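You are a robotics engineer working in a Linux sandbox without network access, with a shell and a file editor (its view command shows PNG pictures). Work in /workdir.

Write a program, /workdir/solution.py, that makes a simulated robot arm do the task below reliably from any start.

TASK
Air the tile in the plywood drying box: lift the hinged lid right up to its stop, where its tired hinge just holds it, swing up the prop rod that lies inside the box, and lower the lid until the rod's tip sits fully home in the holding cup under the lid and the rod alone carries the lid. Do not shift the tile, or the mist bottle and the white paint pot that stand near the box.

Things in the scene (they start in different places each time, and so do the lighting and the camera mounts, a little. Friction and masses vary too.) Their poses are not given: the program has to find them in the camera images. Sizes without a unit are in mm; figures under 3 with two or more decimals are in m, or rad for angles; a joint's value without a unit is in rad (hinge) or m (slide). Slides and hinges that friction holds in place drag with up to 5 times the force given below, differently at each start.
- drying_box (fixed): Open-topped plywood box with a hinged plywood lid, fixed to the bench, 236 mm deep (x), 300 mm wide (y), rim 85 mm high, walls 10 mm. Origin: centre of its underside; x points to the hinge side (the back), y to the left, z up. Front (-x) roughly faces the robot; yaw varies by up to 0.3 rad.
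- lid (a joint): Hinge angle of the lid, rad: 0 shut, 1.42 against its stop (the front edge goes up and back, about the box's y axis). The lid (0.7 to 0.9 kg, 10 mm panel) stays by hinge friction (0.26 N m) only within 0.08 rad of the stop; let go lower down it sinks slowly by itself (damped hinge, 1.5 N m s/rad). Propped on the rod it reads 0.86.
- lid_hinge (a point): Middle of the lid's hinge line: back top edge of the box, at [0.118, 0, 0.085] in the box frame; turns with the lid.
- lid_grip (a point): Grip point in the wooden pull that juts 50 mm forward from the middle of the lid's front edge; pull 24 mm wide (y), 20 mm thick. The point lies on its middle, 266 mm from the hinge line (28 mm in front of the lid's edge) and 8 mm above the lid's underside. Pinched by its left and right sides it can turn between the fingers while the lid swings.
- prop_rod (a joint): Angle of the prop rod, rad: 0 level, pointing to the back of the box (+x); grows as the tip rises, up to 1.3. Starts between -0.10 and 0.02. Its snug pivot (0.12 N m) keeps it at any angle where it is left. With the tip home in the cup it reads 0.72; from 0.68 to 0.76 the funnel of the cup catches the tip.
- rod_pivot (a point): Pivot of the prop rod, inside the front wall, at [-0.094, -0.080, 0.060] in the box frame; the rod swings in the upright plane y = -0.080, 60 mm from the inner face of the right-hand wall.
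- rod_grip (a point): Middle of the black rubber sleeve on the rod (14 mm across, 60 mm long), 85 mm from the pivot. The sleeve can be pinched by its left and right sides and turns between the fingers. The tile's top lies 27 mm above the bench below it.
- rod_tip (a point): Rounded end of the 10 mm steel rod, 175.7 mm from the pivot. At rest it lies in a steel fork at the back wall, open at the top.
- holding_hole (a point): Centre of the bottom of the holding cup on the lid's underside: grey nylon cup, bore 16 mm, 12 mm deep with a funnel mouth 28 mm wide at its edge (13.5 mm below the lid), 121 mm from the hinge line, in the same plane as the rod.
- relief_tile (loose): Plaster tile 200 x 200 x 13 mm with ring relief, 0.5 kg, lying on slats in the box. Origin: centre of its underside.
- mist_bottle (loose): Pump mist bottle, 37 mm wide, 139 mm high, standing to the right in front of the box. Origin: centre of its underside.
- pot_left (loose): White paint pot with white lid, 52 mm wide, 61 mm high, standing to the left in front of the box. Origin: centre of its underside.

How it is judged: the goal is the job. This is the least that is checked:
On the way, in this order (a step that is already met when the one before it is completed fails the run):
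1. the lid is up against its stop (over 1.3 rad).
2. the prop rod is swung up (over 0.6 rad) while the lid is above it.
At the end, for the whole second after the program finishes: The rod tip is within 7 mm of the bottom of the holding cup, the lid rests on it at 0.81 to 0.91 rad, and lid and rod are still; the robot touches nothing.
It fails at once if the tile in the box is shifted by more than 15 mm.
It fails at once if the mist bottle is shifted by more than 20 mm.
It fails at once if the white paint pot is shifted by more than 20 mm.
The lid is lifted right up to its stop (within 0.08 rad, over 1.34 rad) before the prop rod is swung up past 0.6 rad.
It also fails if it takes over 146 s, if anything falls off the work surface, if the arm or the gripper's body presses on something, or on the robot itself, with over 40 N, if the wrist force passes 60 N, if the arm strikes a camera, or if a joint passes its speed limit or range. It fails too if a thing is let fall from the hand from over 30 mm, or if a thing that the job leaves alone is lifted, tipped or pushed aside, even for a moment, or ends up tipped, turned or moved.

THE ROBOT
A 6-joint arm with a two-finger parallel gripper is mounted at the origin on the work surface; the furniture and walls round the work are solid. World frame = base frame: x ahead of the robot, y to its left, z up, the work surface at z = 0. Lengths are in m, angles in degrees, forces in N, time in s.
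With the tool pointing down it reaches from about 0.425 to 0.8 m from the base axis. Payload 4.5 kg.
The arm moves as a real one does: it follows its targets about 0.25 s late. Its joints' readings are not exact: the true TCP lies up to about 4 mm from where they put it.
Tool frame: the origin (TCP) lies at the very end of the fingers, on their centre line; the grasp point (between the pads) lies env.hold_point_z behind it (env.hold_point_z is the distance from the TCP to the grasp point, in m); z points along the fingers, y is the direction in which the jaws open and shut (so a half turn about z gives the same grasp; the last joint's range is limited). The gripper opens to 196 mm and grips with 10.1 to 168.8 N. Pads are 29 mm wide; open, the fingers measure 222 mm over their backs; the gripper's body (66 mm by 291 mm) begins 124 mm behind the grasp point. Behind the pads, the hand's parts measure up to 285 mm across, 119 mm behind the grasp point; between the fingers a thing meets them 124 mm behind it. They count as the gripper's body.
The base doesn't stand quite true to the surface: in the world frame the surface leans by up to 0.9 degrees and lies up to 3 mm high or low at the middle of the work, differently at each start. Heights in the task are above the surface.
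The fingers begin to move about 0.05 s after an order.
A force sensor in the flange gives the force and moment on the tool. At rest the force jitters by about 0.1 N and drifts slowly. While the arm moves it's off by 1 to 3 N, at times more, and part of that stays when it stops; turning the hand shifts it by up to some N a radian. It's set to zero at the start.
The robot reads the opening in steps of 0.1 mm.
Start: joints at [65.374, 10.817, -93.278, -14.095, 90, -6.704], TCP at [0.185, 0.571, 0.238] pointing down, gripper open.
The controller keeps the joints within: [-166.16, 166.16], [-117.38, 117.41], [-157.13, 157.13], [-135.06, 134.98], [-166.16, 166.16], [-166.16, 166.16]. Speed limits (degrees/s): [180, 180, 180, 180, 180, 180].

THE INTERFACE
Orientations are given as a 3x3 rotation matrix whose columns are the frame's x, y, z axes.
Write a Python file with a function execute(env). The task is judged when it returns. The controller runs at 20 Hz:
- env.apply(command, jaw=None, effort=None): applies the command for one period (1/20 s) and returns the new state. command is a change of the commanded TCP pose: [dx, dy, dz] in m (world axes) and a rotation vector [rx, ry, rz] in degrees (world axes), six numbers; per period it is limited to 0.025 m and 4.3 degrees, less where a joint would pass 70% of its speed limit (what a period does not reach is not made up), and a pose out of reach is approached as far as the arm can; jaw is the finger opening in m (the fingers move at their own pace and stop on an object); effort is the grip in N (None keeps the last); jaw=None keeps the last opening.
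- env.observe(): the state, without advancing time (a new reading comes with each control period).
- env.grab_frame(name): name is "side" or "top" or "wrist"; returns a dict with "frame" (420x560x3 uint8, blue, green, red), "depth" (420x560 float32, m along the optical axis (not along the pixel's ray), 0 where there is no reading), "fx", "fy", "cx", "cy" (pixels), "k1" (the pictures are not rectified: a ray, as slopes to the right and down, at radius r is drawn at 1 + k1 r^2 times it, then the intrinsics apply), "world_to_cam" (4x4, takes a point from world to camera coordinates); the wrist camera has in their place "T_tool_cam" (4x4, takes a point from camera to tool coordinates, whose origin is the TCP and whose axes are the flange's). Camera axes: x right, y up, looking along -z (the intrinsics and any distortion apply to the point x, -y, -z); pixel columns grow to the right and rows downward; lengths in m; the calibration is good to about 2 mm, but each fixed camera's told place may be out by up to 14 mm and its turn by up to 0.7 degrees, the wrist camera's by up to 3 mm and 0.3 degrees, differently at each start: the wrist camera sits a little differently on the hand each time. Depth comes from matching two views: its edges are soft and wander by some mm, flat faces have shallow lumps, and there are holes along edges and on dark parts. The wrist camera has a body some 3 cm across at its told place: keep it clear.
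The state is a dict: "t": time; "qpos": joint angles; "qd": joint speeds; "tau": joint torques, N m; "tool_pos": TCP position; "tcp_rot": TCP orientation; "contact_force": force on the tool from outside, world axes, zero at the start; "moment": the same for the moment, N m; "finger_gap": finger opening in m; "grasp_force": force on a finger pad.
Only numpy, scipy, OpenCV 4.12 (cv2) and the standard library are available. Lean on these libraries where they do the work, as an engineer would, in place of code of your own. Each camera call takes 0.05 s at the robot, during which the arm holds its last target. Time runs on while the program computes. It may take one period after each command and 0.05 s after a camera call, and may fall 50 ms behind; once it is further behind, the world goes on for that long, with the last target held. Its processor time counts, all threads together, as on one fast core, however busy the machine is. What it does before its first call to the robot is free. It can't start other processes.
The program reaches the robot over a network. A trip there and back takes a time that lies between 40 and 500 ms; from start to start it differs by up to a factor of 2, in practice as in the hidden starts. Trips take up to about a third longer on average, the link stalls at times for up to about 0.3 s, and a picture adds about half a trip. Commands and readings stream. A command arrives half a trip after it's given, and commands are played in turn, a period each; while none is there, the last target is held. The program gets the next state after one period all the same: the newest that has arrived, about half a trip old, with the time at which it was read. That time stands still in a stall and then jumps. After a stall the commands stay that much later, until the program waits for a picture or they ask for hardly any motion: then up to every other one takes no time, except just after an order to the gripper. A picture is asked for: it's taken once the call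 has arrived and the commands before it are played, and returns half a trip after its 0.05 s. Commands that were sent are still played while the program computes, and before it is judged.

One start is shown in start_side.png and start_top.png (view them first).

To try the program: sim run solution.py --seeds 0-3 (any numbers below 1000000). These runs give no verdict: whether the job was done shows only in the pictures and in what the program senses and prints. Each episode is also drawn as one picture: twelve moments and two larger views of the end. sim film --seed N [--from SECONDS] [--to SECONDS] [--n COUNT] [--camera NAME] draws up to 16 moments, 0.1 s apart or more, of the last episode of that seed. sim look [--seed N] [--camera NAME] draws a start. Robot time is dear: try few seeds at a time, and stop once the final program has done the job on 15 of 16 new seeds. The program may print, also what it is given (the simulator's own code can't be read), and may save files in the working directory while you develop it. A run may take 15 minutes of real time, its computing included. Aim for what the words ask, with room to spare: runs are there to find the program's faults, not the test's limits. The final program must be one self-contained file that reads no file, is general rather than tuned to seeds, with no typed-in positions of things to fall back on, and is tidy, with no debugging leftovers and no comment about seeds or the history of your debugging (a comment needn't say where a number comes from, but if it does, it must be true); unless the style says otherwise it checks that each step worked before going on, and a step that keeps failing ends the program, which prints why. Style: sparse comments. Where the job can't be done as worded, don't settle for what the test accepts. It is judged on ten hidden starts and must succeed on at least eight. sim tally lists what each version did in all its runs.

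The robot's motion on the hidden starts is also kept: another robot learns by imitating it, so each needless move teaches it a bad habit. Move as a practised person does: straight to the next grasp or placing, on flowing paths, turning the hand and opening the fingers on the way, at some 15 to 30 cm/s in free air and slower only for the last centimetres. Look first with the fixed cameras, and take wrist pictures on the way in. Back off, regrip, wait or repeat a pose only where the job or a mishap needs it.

View /workdir/start_side.png

View /workdir/start_top.png

```bash
cd /workdir; ls -la; sim --help; sim run --help; sim look --help; sim film --help; python3 -V; nproc
```

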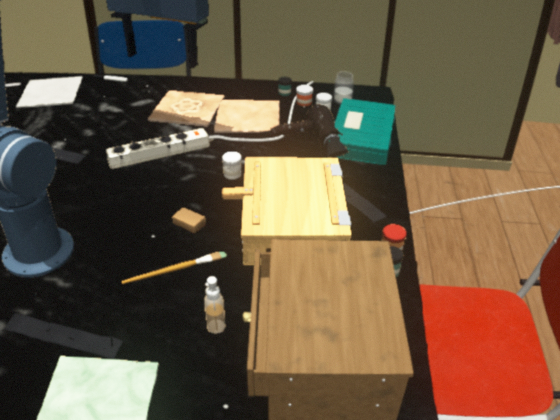

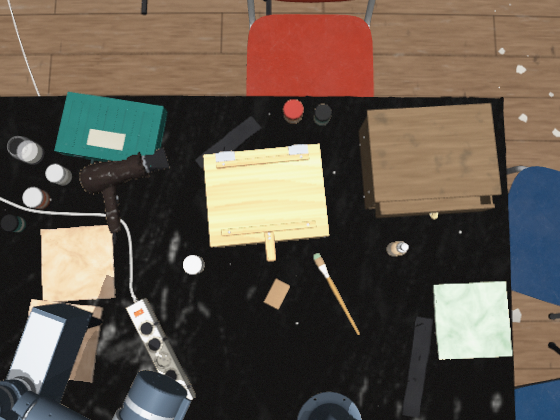

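```text
total 696
drwxr-xr-x  3 agent agent   4096 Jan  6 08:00 .
drwxr-xr-x 23 root  root    4096 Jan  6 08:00 ..
drwxr-xr-x  2 agent agent   4096 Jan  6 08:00 pics
-rw-r--r--  1 agent agent 362780 Jan  1  1970 start_side.png
-rw-r--r--  1 agent agent 335456 Jan  1  1970 start_top.png
usage: sim [-h] {run,look,film,tally} ...

positional arguments:
  {run,look,film,tally}

options:
  -h, --help            show this help message and exit
usage: sim run [-h] [--seeds SEEDS] [--film] program

positional arguments:
  program

options:
  -h, --help     show this help message and exit
  --seeds SEEDS
  --film
usage: sim look [-h] [--seed SEED] [--camera CAMERA]

options:
  -h, --help       show this help message and exit
  --seed SEED
  --camera CAMERA
usage: sim film [-h] [--seed SEED] [--from START] [--to STOP] [--n N]
                [--camera CAMERA]

options:
  -h, --help       show this help message and exit
  --seed SEED
  --from START
  --to STOP
  --n N
  --camera CAMERA
Python 3.13.15
4
```

```bash
cd /workdir; mkdir -p dev; cat > dev/p0.py <<'E'
import numpy as np, pickle, time, os
def execute(env):
    s=env.observe()
    print(s, env.hold_point_z, [a for a in dir(env) if not a.startswith('_')])
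    d={'s':s}
    for n in ('top','side','wrist'):
        d[n]=env.grab_frame(n); print(n,env.observe()['t'],{k:v for k,v in d[n].items() if k not in('frame','depth')})
    i=0
    while os.path.exists(f'/workdir/dev/s{i}.pkl'): i+=1
    pickle.dump(d,open(f'/workdir/dev/s{i}.pkl','wb'))
E
sim run dev/p0.py --seeds 0-3; ls dev pics; sim tally
```

```text
seed 0: ran (3.0 s)
  peaks (forces smoothed over 0.04 s; joint_speed as a share of its limit): {'wrist_N': 0.03, 'joint_speed': 0.0}
  printed:
    {'t': 0.0, 'qpos': array([ 65.37330882,  10.84464942, -93.27668858, -14.07232943,
            90.00036357,  -6.7068449 ]), 'qd': array([ 0.03342462, -0.01250916, -0.0598586 , -0.03693485, -0.05848316,
           -0.00984783]), 'tau': array([-7.70725984e-02, -3.75911911e+01,  3.13556927e+01, -8.22859398e+00,
           -2.31215967e-02,  9.11702891e-03]), 'tool_pos': array([0.18456582, 0.57076471, 0.23812576]), 'tcp_rot': array([[ 3.07686064e-01,  9.51487864e-01, -3.62200863e-04],
           [ 9.51487554e-01, -3.07686259e-01, -7.74914873e-04],
           [-8.48766326e-04, -1.06199106e-04, -9.99999634e-01]]), 'contact_force': array([0., 0., 0.]), 'moment': array([-4.07764706e-05, -5.73737968e-04,  3.47060064e-04]), 'grasp_force': 0.0, 'finger_gap': 0.196443} 0.0115 ['Unreachable', 'apply', 'grab_frame', 'hold_point_z', 'observe']
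    top 0.3917 {'fx': 518.6619237265137, 'fy': 518.6619237265137, 'cx': 280.26205790154705, 'cy': 208.8884953355658, 'k1': -0.052509160526482586, 'world_to_cam': array([[-0.00303713, -0.99997058, -0.00704379,  0.13369991],
           [ 0.99310118, -0.00384181,  0.11719761, -0.58811751],
           [-0.11722122, -0.00663925,  0.99308363, -1.33343498],
           [ 0.        ,  0.        ,  0.        ,  1.        ]])}
    side 0.9667 {'fx': 570.4497344622457, 'fy': 570.4497344622457, 'cx': 285.6029353767988, 'cy': 208.67170629877216, 'k1': -0.1695806631386984, 'world_to_cam': array([[ 0.99910371,  0.03484865, -0.02402801, -0.55570027],
           [-0.00262926,  0.61763949,  0.78645696, -0.13238512],
           [ 0.04224761, -0.78568889,  0.61717753, -1.29841254],
           [ 0.        ,  0.        ,  0.        ,  1.        ]])}
    wrist 1.5333 {'fx': 426.1718413477128, 'fy': 426.1718413477128, 'cx': 275.63593914294836, 'cy': 214.4256266444064, 'k1': -0.1052126235522107, 'T_tool_cam': array([[ 7.73368050e-04,  9.76907362e-01,  2.13661902e-01,
             7.76642829e-02],
           [ 9.99999700e-01, -7.63762350e-04, -1.27504040e-04,
             8.99602897e-03],
           [ 3.86272802e-05,  2.13661936e-01, -9.76907660e-01,
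            -2.44702908e-01],
           [ 0.00000000e+00,  0.00000000e+00,  0.00000000e+00,
             1.00000000e+00]])}
seed 1: ran (3.33 s)
  peaks (forces smoothed over 0.04 s; joint_speed as a share of its limit): {'wrist_N': 0.06, 'joint_speed': 0.0}
  printed:
    {'t': 0.0, 'qpos': array([ 65.37505106,  10.84565629, -93.27879324, -14.07378359,
            90.00096203,  -6.70283909]), 'qd': array([-0.00541636,  0.00164053, -0.04496801, -0.00151829,  0.05090309,
            0.06385251]), 'tau': array([-4.48068062e-01, -3.71545428e+01,  3.14822164e+01, -8.26952662e+00,
           -2.21092751e-02,  2.11911263e-02]), 'tool_pos': array([0.1845426 , 0.57076547, 0.23810168]), 'tcp_rot': array([[ 3.07723644e-01,  9.51475702e-01, -3.83725350e-04],
           [ 9.51475376e-01, -3.07723860e-01, -7.96869179e-04],
           [-8.76283108e-04, -1.19889734e-04, -9.99999609e-01]]), 'contact_force': array([0., 0., 0.]), 'moment': array([0.00664995, 0.00443304, 0.00250577]), 'grasp_force': 0.0, 'finger_gap': 0.196443} 0.0115 ['Unreachable', 'apply', 'grab_frame', 'hold_point_z', 'observe']
    top 0.475 {'fx': 518.6619237265137, 'fy': 518.6619237265137, 'cx': 280.26205790154705, 'cy': 208.8884953355658, 'k1': -0.052509160526482586, 'world_to_cam': array([[-1.89459882e-02, -9.99820309e-01,  6.31354507e-04,
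             1.35028545e-01],
           [ 9.96505908e-01, -1.88317987e-02,  8.13716031e-02,
            -5.43369307e-01],
           [-8.13450918e-02,  2.17081392e-03,  9.96683633e-01,
            -1.34238271e+00],
           [ 0.00000000e+00,  0.00000000e+00,  0.00000000e+00,
             1.00000000e+00]])}
    side 1.1417 {'fx': 570.4497344622457, 'fy': 570.4497344622457, 'cx': 285.6029353767988, 'cy': 208.67170629877216, 'k1': -0.1695806631386984, 'world_to_cam': array([[ 0.99820685,  0.0545308 , -0.02468754, -0.56539544],
           [-0.01676962,  0.65067219,  0.75917355, -0.0994346 ],
           [ 0.05746184, -0.75739824,  0.6504199 , -1.32314058],
           [ 0.        ,  0.        ,  0.        ,  1.        ]])}
    wrist 1.825 {'fx': 426.1718413477128, 'fy': 426.1718413477128, 'cx': 275.63593914294836, 'cy': 214.4256266444064, 'k1': -0.1052126235522107, 'T_tool_cam': array([[ 7.73368050e-04,  9.76907362e-01,  2.13661902e-01,
             7.76644737e-02],
           [ 9.99999700e-01, -7.63762350e-04, -1.27504040e-04,
             8.99417143e-03],
           [ 3.86272802e-05,  2.13661936e-01, -9.76907660e-01,
            -2.44702888e-01],
           [ 0.00000000e+00,  0.00000000e+00,  0.00000000e+00,
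             1.00000000e+00]])}
seed 2: ran (2.76 s, 0.12 s of it while the program computed)
  peaks (forces smoothed over 0.04 s; joint_speed as a share of its limit): {'wrist_N': 0.06, 'joint_speed': 0.0}
  printed:
    {'t': 0.0, 'qpos': array([ 65.37676453,  10.82276201, -93.27674087, -14.07253832,
            89.99909334,  -6.70164008]), 'qd': array([-0.01056361, -0.05410421,  0.07417717,  0.01787893,  0.02988606,
           -0.04475403]), 'tau': array([ 1.55577906e-02, -4.32552197e+01,  3.12915405e+01, -8.22234941e+00,
           -1.50712474e-02, -1.64617069e-02]), 'tool_pos': array([0.1845423 , 0.57078272, 0.23835368]), 'tcp_rot': array([[ 3.07715216e-01,  9.51478488e-01, -1.81698399e-04],
           [ 9.51478390e-01, -3.07715267e-01, -4.34418611e-04],
           [-4.69251334e-04, -3.92048831e-05, -9.99999889e-01]]), 'contact_force': array([0., 0., 0.]), 'moment': array([-0.00010208,  0.00096609,  0.00072852]), 'grasp_force': 0.0, 'finger_gap': 0.196443} 0.0115 ['Unreachable', 'apply', 'grab_frame', 'hold_point_z', 'observe']
    top 0.425 {'fx': 518.6619237265137, 'fy': 518.6619237265137, 'cx': 280.26205790154705, 'cy': 208.8884953355658, 'k1': -0.052509160526482586, 'world_to_cam': array([[-0.03049444, -0.99935735, -0.01884064,  0.13949992],
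           [ 0.99223253, -0.0325406 ,  0.12006549, -0.57094106],
           [-0.12060142, -0.01503297,  0.99258718, -1.35601073],
           [ 0.        ,  0.        ,  0.        ,  1.        ]])}
    side 0.875 {'fx': 570.4497344622457, 'fy': 570.4497344622457, 'cx': 285.6029353767988, 'cy': 208.67170629877216, 'k1': -0.1695806631386984, 'world_to_cam': array([[ 0.99915966,  0.04070202, -0.00482832, -0.58992794],
           [-0.02099417,  0.60939024,  0.79259244, -0.14726414],
           [ 0.03520244, -0.79182503,  0.60973265, -1.30174161],
           [ 0.        ,  0.        ,  0.        ,  1.        ]])}
    wrist 1.325 {'fx': 426.1718413477128, 'fy': 426.1718413477128, 'cx': 275.63593914294836, 'cy': 214.4256266444064, 'k1': -0.1052126235522107, 'T_tool_cam': array([[ 7.73368050e-04,  9.76907362e-01,  2.13661902e-01,
             7.76636318e-02],
           [ 9.99999700e-01, -7.63762350e-04, -1.27504040e-04,
             8.99208323e-03],
           [ 3.86272802e-05,  2.13661936e-01, -9.76907660e-01,
            -2.44702857e-01],
           [ 0.00000000e+00,  0.00000000e+00,  0.00000000e+00,
             1.00000000e+00]])}
seed 3: ran (2.63 s)
  peaks (forces smoothed over 0.04 s; joint_speed as a share of its limit): {'wrist_N': 0.03, 'joint_speed': 0.0}
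  printed:
    {'t': 0.0, 'qpos': array([ 65.37498216,  10.84586766, -93.32184957, -14.07301124,
            90.00239186,  -6.70364459]), 'qd': array([-0.02763975,  0.02948412, -0.02601423,  0.00200654, -0.02618823,
           -0.03093927]), 'tau': array([ 5.08630380e-01, -3.77574364e+01,  2.91659048e+01, -8.18730360e+00,
            4.13917206e-02, -3.25954584e-03]), 'tool_pos': array([0.18441095, 0.57049557, 0.23770176]), 'tcp_rot': array([[ 3.07711011e-01,  9.51479588e-01, -7.26688647e-04],
           [ 9.51478457e-01, -3.07711780e-01, -1.48520898e-03],
           [-1.63675669e-03, -2.34413435e-04, -9.99998633e-01]]), 'contact_force': array([0., 0., 0.]), 'moment': array([-0.00523514,  0.00081997,  0.00399088]), 'grasp_force': 0.0, 'finger_gap': 0.196443} 0.0115 ['Unreachable', 'apply', 'grab_frame', 'hold_point_z', 'observe']
    top 0.3083 {'fx': 518.6619237265137, 'fy': 518.6619237265137, 'cx': 280.26205790154705, 'cy': 208.8884953355658, 'k1': -0.052509160526482586, 'world_to_cam': array([[-0.01212199, -0.99991903, -0.00387127,  0.11952558],
           [ 0.99319761, -0.01248871,  0.11576936, -0.56305097],
           [-0.11580834, -0.00244159,  0.99326858, -1.35023981],
           [ 0.        ,  0.        ,  0.        ,  1.        ]])}
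    side 0.7583 {'fx': 570.4497344622457, 'fy': 570.4497344622457, 'cx': 285.6029353767988, 'cy': 208.67170629877216, 'k1': -0.1695806631386984, 'world_to_cam': array([[ 0.99819137,  0.04622971,  0.03842928, -0.5871448 ],
           [-0.05903776,  0.63327969,  0.77166792, -0.09099063],
           [ 0.01133751, -0.77254104,  0.63486361, -1.28807526],
           [ 0.        ,  0.        ,  0.        ,  1.        ]])}
    wrist 1.2 {'fx': 426.1718413477128, 'fy': 426.1718413477128, 'cx': 275.63593914294836, 'cy': 214.4256266444064, 'k1': -0.1052126235522107, 'T_tool_cam': array([[ 7.73368050e-04,  9.76907362e-01,  2.13661902e-01,
             7.76645529e-02],
           [ 9.99999700e-01, -7.63762350e-04, -1.27504040e-04,
             8.99490492e-03],
           [ 3.86272802e-05,  2.13661936e-01, -9.76907660e-01,
            -2.44702897e-01],
           [ 0.00000000e+00,  0.00000000e+00,  0.00000000e+00,
             1.00000000e+00]])}
4 run
dev:
p0.py
s0.pkl
s1.pkl
s2.pkl
s3.pkl

pics:
version 1, dev/p0.py: 4 runs, on seeds 0-3; peak wrist force 0 N, highest fall 0 mm, largest shift of a thing to be left alone 0 mm
The program as it stands hasn't run.
```

```bash
cd /workdir; cat > dev/u.py <<'E'
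import numpy as np, cv2, pickle
def cloud(f,T=None):
    h,w=f['depth'].shape
    u,v=np.meshgrid(np.arange(w),np.arange(h))
    xd=(u-f['cx'])/f['fx']; yd=(v-f['cy'])/f['fy']
    x,y=xd.copy(),yd.copy()
    for _ in range(8):
        s=1+f['k1']*(x*x+y*y); x,y=xd/s,yd/s
    d=f['depth']
    P=np.stack([x*d,-y*d,-d],-1)
    if T is None: T=np.linalg.inv(f['world_to_cam'])
    return P@T[:3,:3].T+T[:3,3]
def hv(z,lo,hi,ok):
    im=cv2.applyColorMap(np.clip((z-lo)/(hi-lo)*255,0,255).astype(np.uint8),cv2.COLORMAP_TURBO); im[~ok]=0
    return im
E
cat > dev/v0.py <<'E'
from u import *
rows=[]
for i in range(4):
    d=pickle.load(open(f's{i}.pkl','rb'))
    f=d['top'];P=cloud(f)
    g=d['side'];Q=cloud(g)
    rows.append(np.hstack([f['frame'],hv(P[...,2],-.02,.35,f['depth']>0),g['frame'],hv(Q[...,2],-.02,.35,g['depth']>0)]))
cv2.imwrite('a.png',np.vstack(rows))
f=d['top']
cv2.imwrite('b.png',np.hstack([cv2.resize(f['frame'][110:310,170:370],None,fx=4,fy=4,interpolation=cv2.INTER_CUBIC),cv2.resize(hv(P[...,2],.06,.12,f['depth']>0)[110:310,170:370],None,fx=4,fy=4,interpolation=0),cv2.resize(d['wrist']['frame'],(800,800))]))
E
cd dev; python3 v0.py
```

View /workdir/dev/a.png

View /workdir/dev/b.png

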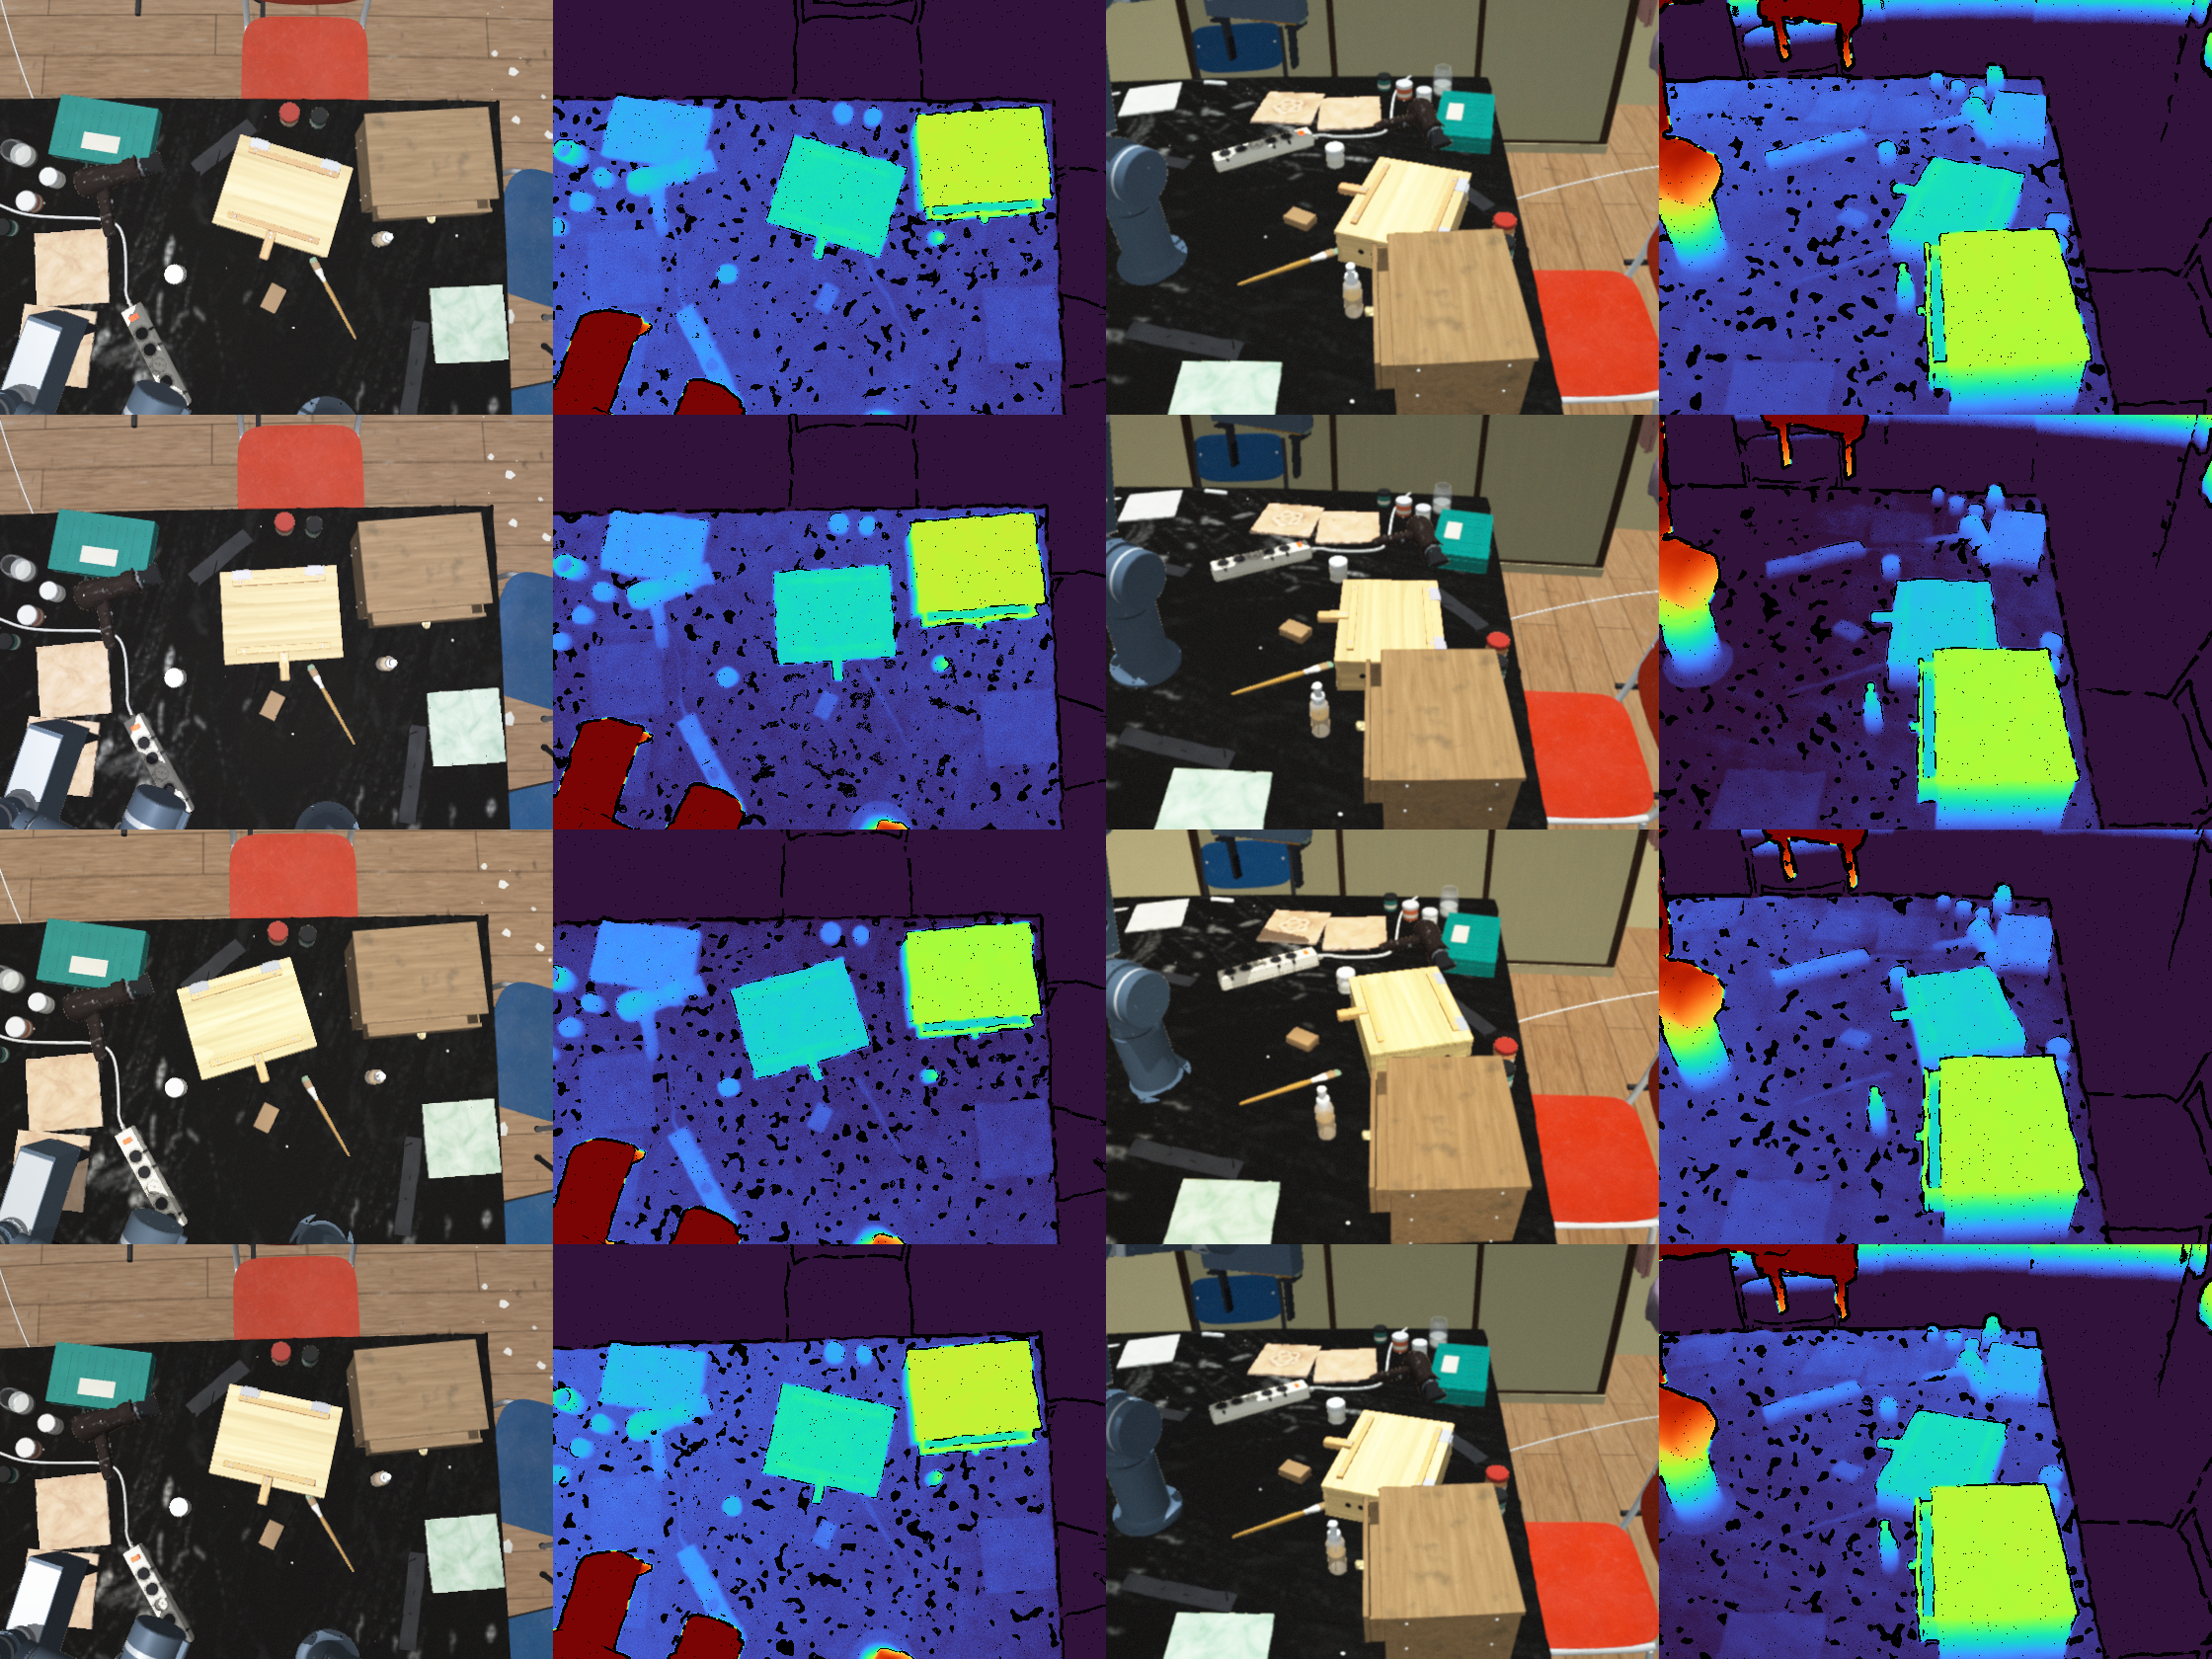

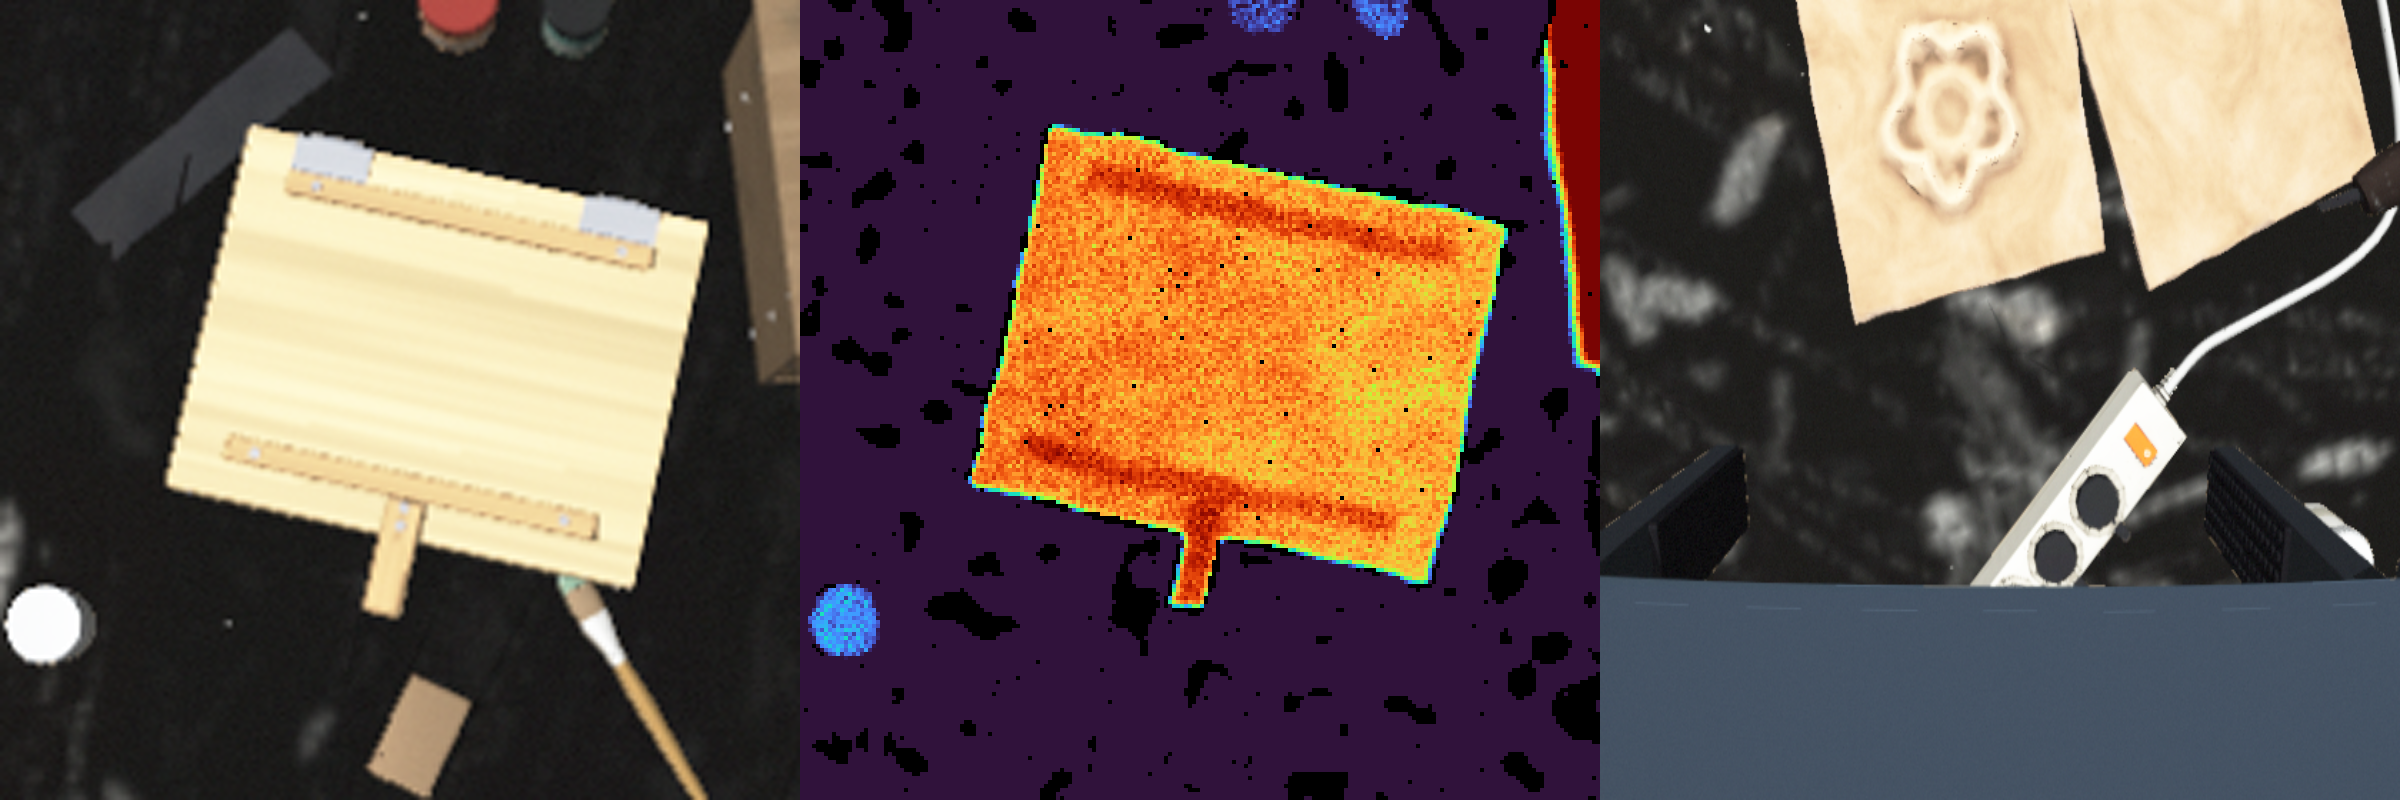

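```bash
cd /workdir/dev; cat > v1.py <<'E'
from u import *
rows=[]
for i in range(4):
    d=pickle.load(open(f's{i}.pkl','rb'))
    f=d['top'];P=cloud(f); ok=f['depth']>0
    print(np.linalg.inv(f['world_to_cam'])[:3,3],np.linalg.inv(d['side']['world_to_cam'])[:3,3])
    tb=ok&(abs(P[...,2])<.03)&(P[...,0]>.2)&(P[...,0]<.85)
    q=P[tb]
    for th in (.02,.01,.005,.004):
        A=np.c_[q[:,:2],np.ones(len(q))];c=np.linalg.lstsq(A,q[:,2],rcond=None)[0]; q=q[abs(A@c-q[:,2])<th]
    H=P[...,2]-P[...,0]*c[0]-P[...,1]*c[1]-c[2]
    print('plane',c)
    m=(ok&(H>.075)&(H<.3)).astype(np.uint8)
    n,l,st,_=cv2.connectedComponentsWithStats(m)
    for k in range(1,n):
        if st[k,4]>60:
            p=P[l==k]; print('  ',st[k,4],np.round(np.percentile(H[l==k],[50,95]),3),p[:,:2].min(0).round(3),p[:,:2].max(0).round(3),np.round(np.hstack(cv2.minAreaRect(p[:,:2].astype(np.float32))),3))
E
python3 v1.py
```

```text
[0.42815939 0.12258353 1.39408017] [ 0.60970895 -0.91901663  0.89211387]
plane [-0.00419199  0.00875665  0.00967028]
   13862 [0.176 0.181] [ 0.536 -0.439] [ 0.829 -0.086] [ 0.683 -0.262  0.293  0.353  0.096]
   11081 [0.093 0.1  ] [ 0.451 -0.066] [0.767 0.291] [ 0.591  0.122  0.305  0.292 72.556]
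   139 [0.083 0.09 ] [0.705 0.799] [0.755 0.85 ] [7.2600e-01 8.2000e-01 3.8000e-02 5.4000e-02 5.0935e+01]
   143 [0.078 0.081] [0.638 0.6  ] [0.67  0.656] [0.654 0.628 0.032 0.055 2.489]
   144 [0.101 0.131] [ 0.485 -0.161] [ 0.518 -0.126] [ 5.0100e-01 -1.4100e-01  3.3000e-02  3.2000e-02  5.3946e+01]
   81 [0.261 0.293] [0.282 0.526] [0.321 0.598] [ 0.297  0.56   0.033  0.073 13.187]
[0.40430073 0.10918739 1.40679754] [ 0.59531455 -0.91032494  0.91053022]
plane [ 0.00959574 -0.0042113  -0.001163  ]
   13476 [0.177 0.182] [ 0.533 -0.45 ] [ 0.845 -0.094] [ 0.68  -0.273  0.291  0.358  7.26 ]
   66 [0.083 0.092] [0.708 0.823] [0.747 0.855] [7.3200e-01 8.4300e-01 2.0000e-02 4.6000e-02 5.6059e+01]
   139 [0.081 0.091] [0.69  0.785] [0.742 0.839] [7.1000e-01 8.0800e-01 3.9000e-02 5.6000e-02 5.7368e+01]
   10909 [0.093 0.101] [ 0.407 -0.053] [0.705 0.258] [0.553 0.101 0.293 0.307 3.19 ]
   120 [0.077 0.08 ] [0.625 0.572] [0.665 0.644] [ 0.647  0.606  0.028  0.076 20.504]
   142 [0.103 0.133] [ 0.429 -0.184] [ 0.462 -0.156] [ 0.444 -0.169  0.033  0.026 19.176]
   328 [0.218 0.294] [ 0.034 -0.057] [0.1   0.036] [ 5.6000e-02 -1.3000e-02  7.6000e-02  7.5000e-02  6.9687e+01]
[0.43483273 0.12768572 1.38206046] [ 0.63874421 -0.90661355  0.92212686]
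plane [-0.0159223   0.00808859  0.0041051 ]
   13800 [0.177 0.181] [ 0.528 -0.415] [ 0.838 -0.067] [ 0.678 -0.246  0.298  0.353  4.246]
   11172 [0.092 0.1  ] [0.431 0.027] [0.742 0.379] [ 0.57   0.196  0.289  0.305 16.107]
   164 [0.083 0.094] [0.681 0.811] [0.737 0.846] [7.0700e-01 8.2700e-01 3.4000e-02 5.5000e-02 7.9976e+01]
   93 [0.077 0.08 ] [0.62  0.608] [0.656 0.656] [6.4100e-01 6.3500e-01 2.7000e-02 5.0000e-02 2.9639e+01]
   139 [0.102 0.131] [ 0.423 -0.143] [ 0.45  -0.112] [ 4.3700e-01 -1.2800e-01  3.0000e-02  2.8000e-02  8.8913e+01]
   79 [0.258 0.298] [0.26  0.538] [0.287 0.605] [0.274 0.572 0.022 0.069 6.278]
   383 [0.212 0.28 ] [ 0.024 -0.034] [0.091 0.064] [0.062 0.02  0.06  0.101 9.613]
[0.40722345 0.10044664 1.41713745] [ 0.63216501 -0.916999    0.90758645]
plane [0.00568045 0.01430923 0.00641654]
   13279 [0.176 0.181] [ 0.545 -0.422] [ 0.842 -0.082] [ 0.693 -0.25   0.341  0.296 89.037]
   10802 [0.092 0.1  ] [ 0.436 -0.052] [0.749 0.295] [ 0.578  0.126  0.306  0.291 76.077]
   63 [0.083 0.091] [0.717 0.833] [0.76  0.861] [7.4100e-01 8.5000e-01 1.7000e-02 4.7000e-02 6.4554e+01]
   115 [0.081 0.088] [0.702 0.801] [0.759 0.848] [7.2600e-01 8.1900e-01 3.7000e-02 5.6000e-02 6.1535e+01]
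   104 [0.077 0.081] [0.635 0.6  ] [0.669 0.652] [ 0.655  0.626  0.029  0.052 18.904]
   148 [0.105 0.134] [ 0.472 -0.168] [ 0.505 -0.133] [ 4.8800e-01 -1.4900e-01  3.0000e-02  3.4000e-02  6.8769e+01]
   66 [0.271 0.296] [0.286 0.526] [0.308 0.586] [ 0.294  0.556  0.02   0.058 14.002]
   407 [0.225 0.291] [ 0.04  -0.057] [0.107 0.055] [8.1000e-02 5.0000e-03 5.8000e-02 1.1400e-01 1.1905e+01]
```

```bash
cd /workdir/dev; cat > p1.py <<'E'
import numpy as np, pickle, os, cv2, sys
from scipy.spatial.transform import Rotation as Rot
def cloud(f,T=None):
    h,w=f['depth'].shape
    u,v=np.meshgrid(np.arange(w),np.arange(h))
    xd=(u-f['cx'])/f['fx']; yd=(v-f['cy'])/f['fy']
    x,y=xd.copy(),yd.copy()
    for _ in range(4):
        s=1+f['k1']*(x*x+y*y); x,y=xd/s,yd/s
    d=f['depth']
    P=np.stack([x*d,-y*d,-d],-1)
    if T is None: T=np.linalg.inv(f['world_to_cam'])
    return P@T[:3,:3].T+T[:3,3]
def execute(env):
    log=[];pics=[]
    s=env.observe(); C=[s['tool_pos'].copy(),Rot.from_matrix(s['tcp_rot'])]
    f=env.grab_frame('top'); P=cloud(f)
    m=((f['depth']>0)&(P[...,2]>.075)&(P[...,2]<.13)).astype(np.uint8)
    m=cv2.morphologyEx(cv2.morphologyEx(m,cv2.MORPH_CLOSE,np.ones((3,3))),cv2.MORPH_OPEN,np.ones((15,15)))
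    n,l,st,_=cv2.connectedComponentsWithStats(m); k=1+np.argmax(st[1:,4])
    c,wh,a=cv2.minAreaRect(P[(l==k)&(f['depth']>0)][:,:2].astype(np.float32))
    yaw=np.radians((a+45)%90-45); print(c,wh,yaw)
    B=Rot.from_euler('z',yaw); o=np.array([*c,0])
    def go(p,tilt,T,jaw=None):
        p=o+B.apply(p); R=B*Rot.from_euler('y',-tilt,degrees=True)*Rot.from_euler('x',np.pi)
        p0,R0=C; dr=(R*R0.inv()).as_rotvec(degrees=True); n=int(T*20); u0=0
        for i in range(1,n+11):
            t=min(1,i/n);u=t*t*(3-2*t)
            s=env.apply(np.r_[(p-p0)*(u-u0),dr*(u-u0)],jaw=jaw);u0=u; log.append((s,p0+(p-p0)*u))
        C[:]=p,R
        pic=env.grab_frame('wrist'); s2=env.observe(); pics.append((pic,s2))
        print(s['t'],s2['t'],s2['qpos'].round(1),(s2['tool_pos']-p).round(4),s2['contact_force'].round(1),s2['finger_gap'])
    go([-.13,0,.24],0,3,.06)
    go([-.148,0,.16],0,1)
    go([-.148,0,.16],12,1)
    go([-.01,-.08,.16],25,1.5)
    go([.086,0,.35],35,2)
    go([.086,0,.35],0,2,0)
    pickle.dump(dict(log=log,pics=pics,top=f,side=env.grab_frame('side'),o=o,yaw=yaw),open('/workdir/dev/e1.pkl','wb'))
E
sim run p1.py --seeds 0
```

```text
seed 0: ran (19.71 s, 0.33 s of it while the program computed)
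  peaks (forces smoothed over 0.04 s; joint_speed as a share of its limit): {'wrist_N': 0.85, 'joint_speed': 0.29}
  printed:
    (0.6116650700569153, 0.11632499098777771) (0.31046387553215027, 0.2533684968948364) -0.2875315160417676
    4.225 4.8083 [   9.6   -2.9 -107.9  -15.    90.    26.1] [0.     0.0002 0.0004] [ 5.4 -8.9 -0.3] 0.060021
    6.3 6.875 [  10.5    0.  -121.1  -31.2   90.    27. ] [0.0001 0.0001 0.0005] [ 5.7 -8.5 -0. ] 0.060021
    8.375 8.9583 [  14.5   -2.2 -134.1  -52.3   83.8   30.4] [0.0001 0.0001 0.0004] [ 6.3 -8.8  1.6] 0.060021
    10.95 11.525 [   1.4   14.4 -135.8  -84.2   82.5   16.3] [-0.      0.0002  0.0004] [ 4.8 -8.7  2.5] 0.060021
    14.0167 14.6 [   8.    10.6 -106.7  -59.8   76.2   20.4] [0.     0.0001 0.0003] [ 4.8 -8.5  4.4] 0.060021
    17.1 17.675 [  1.8  26.9 -50.   13.   90.   18.3] [0.     0.0001 0.0004] [ 5.5 -9.4 -0.8] 0.000468
seed 0 drawn, picture: /workdir/dev/pics/film_5_0.png
1 run
```

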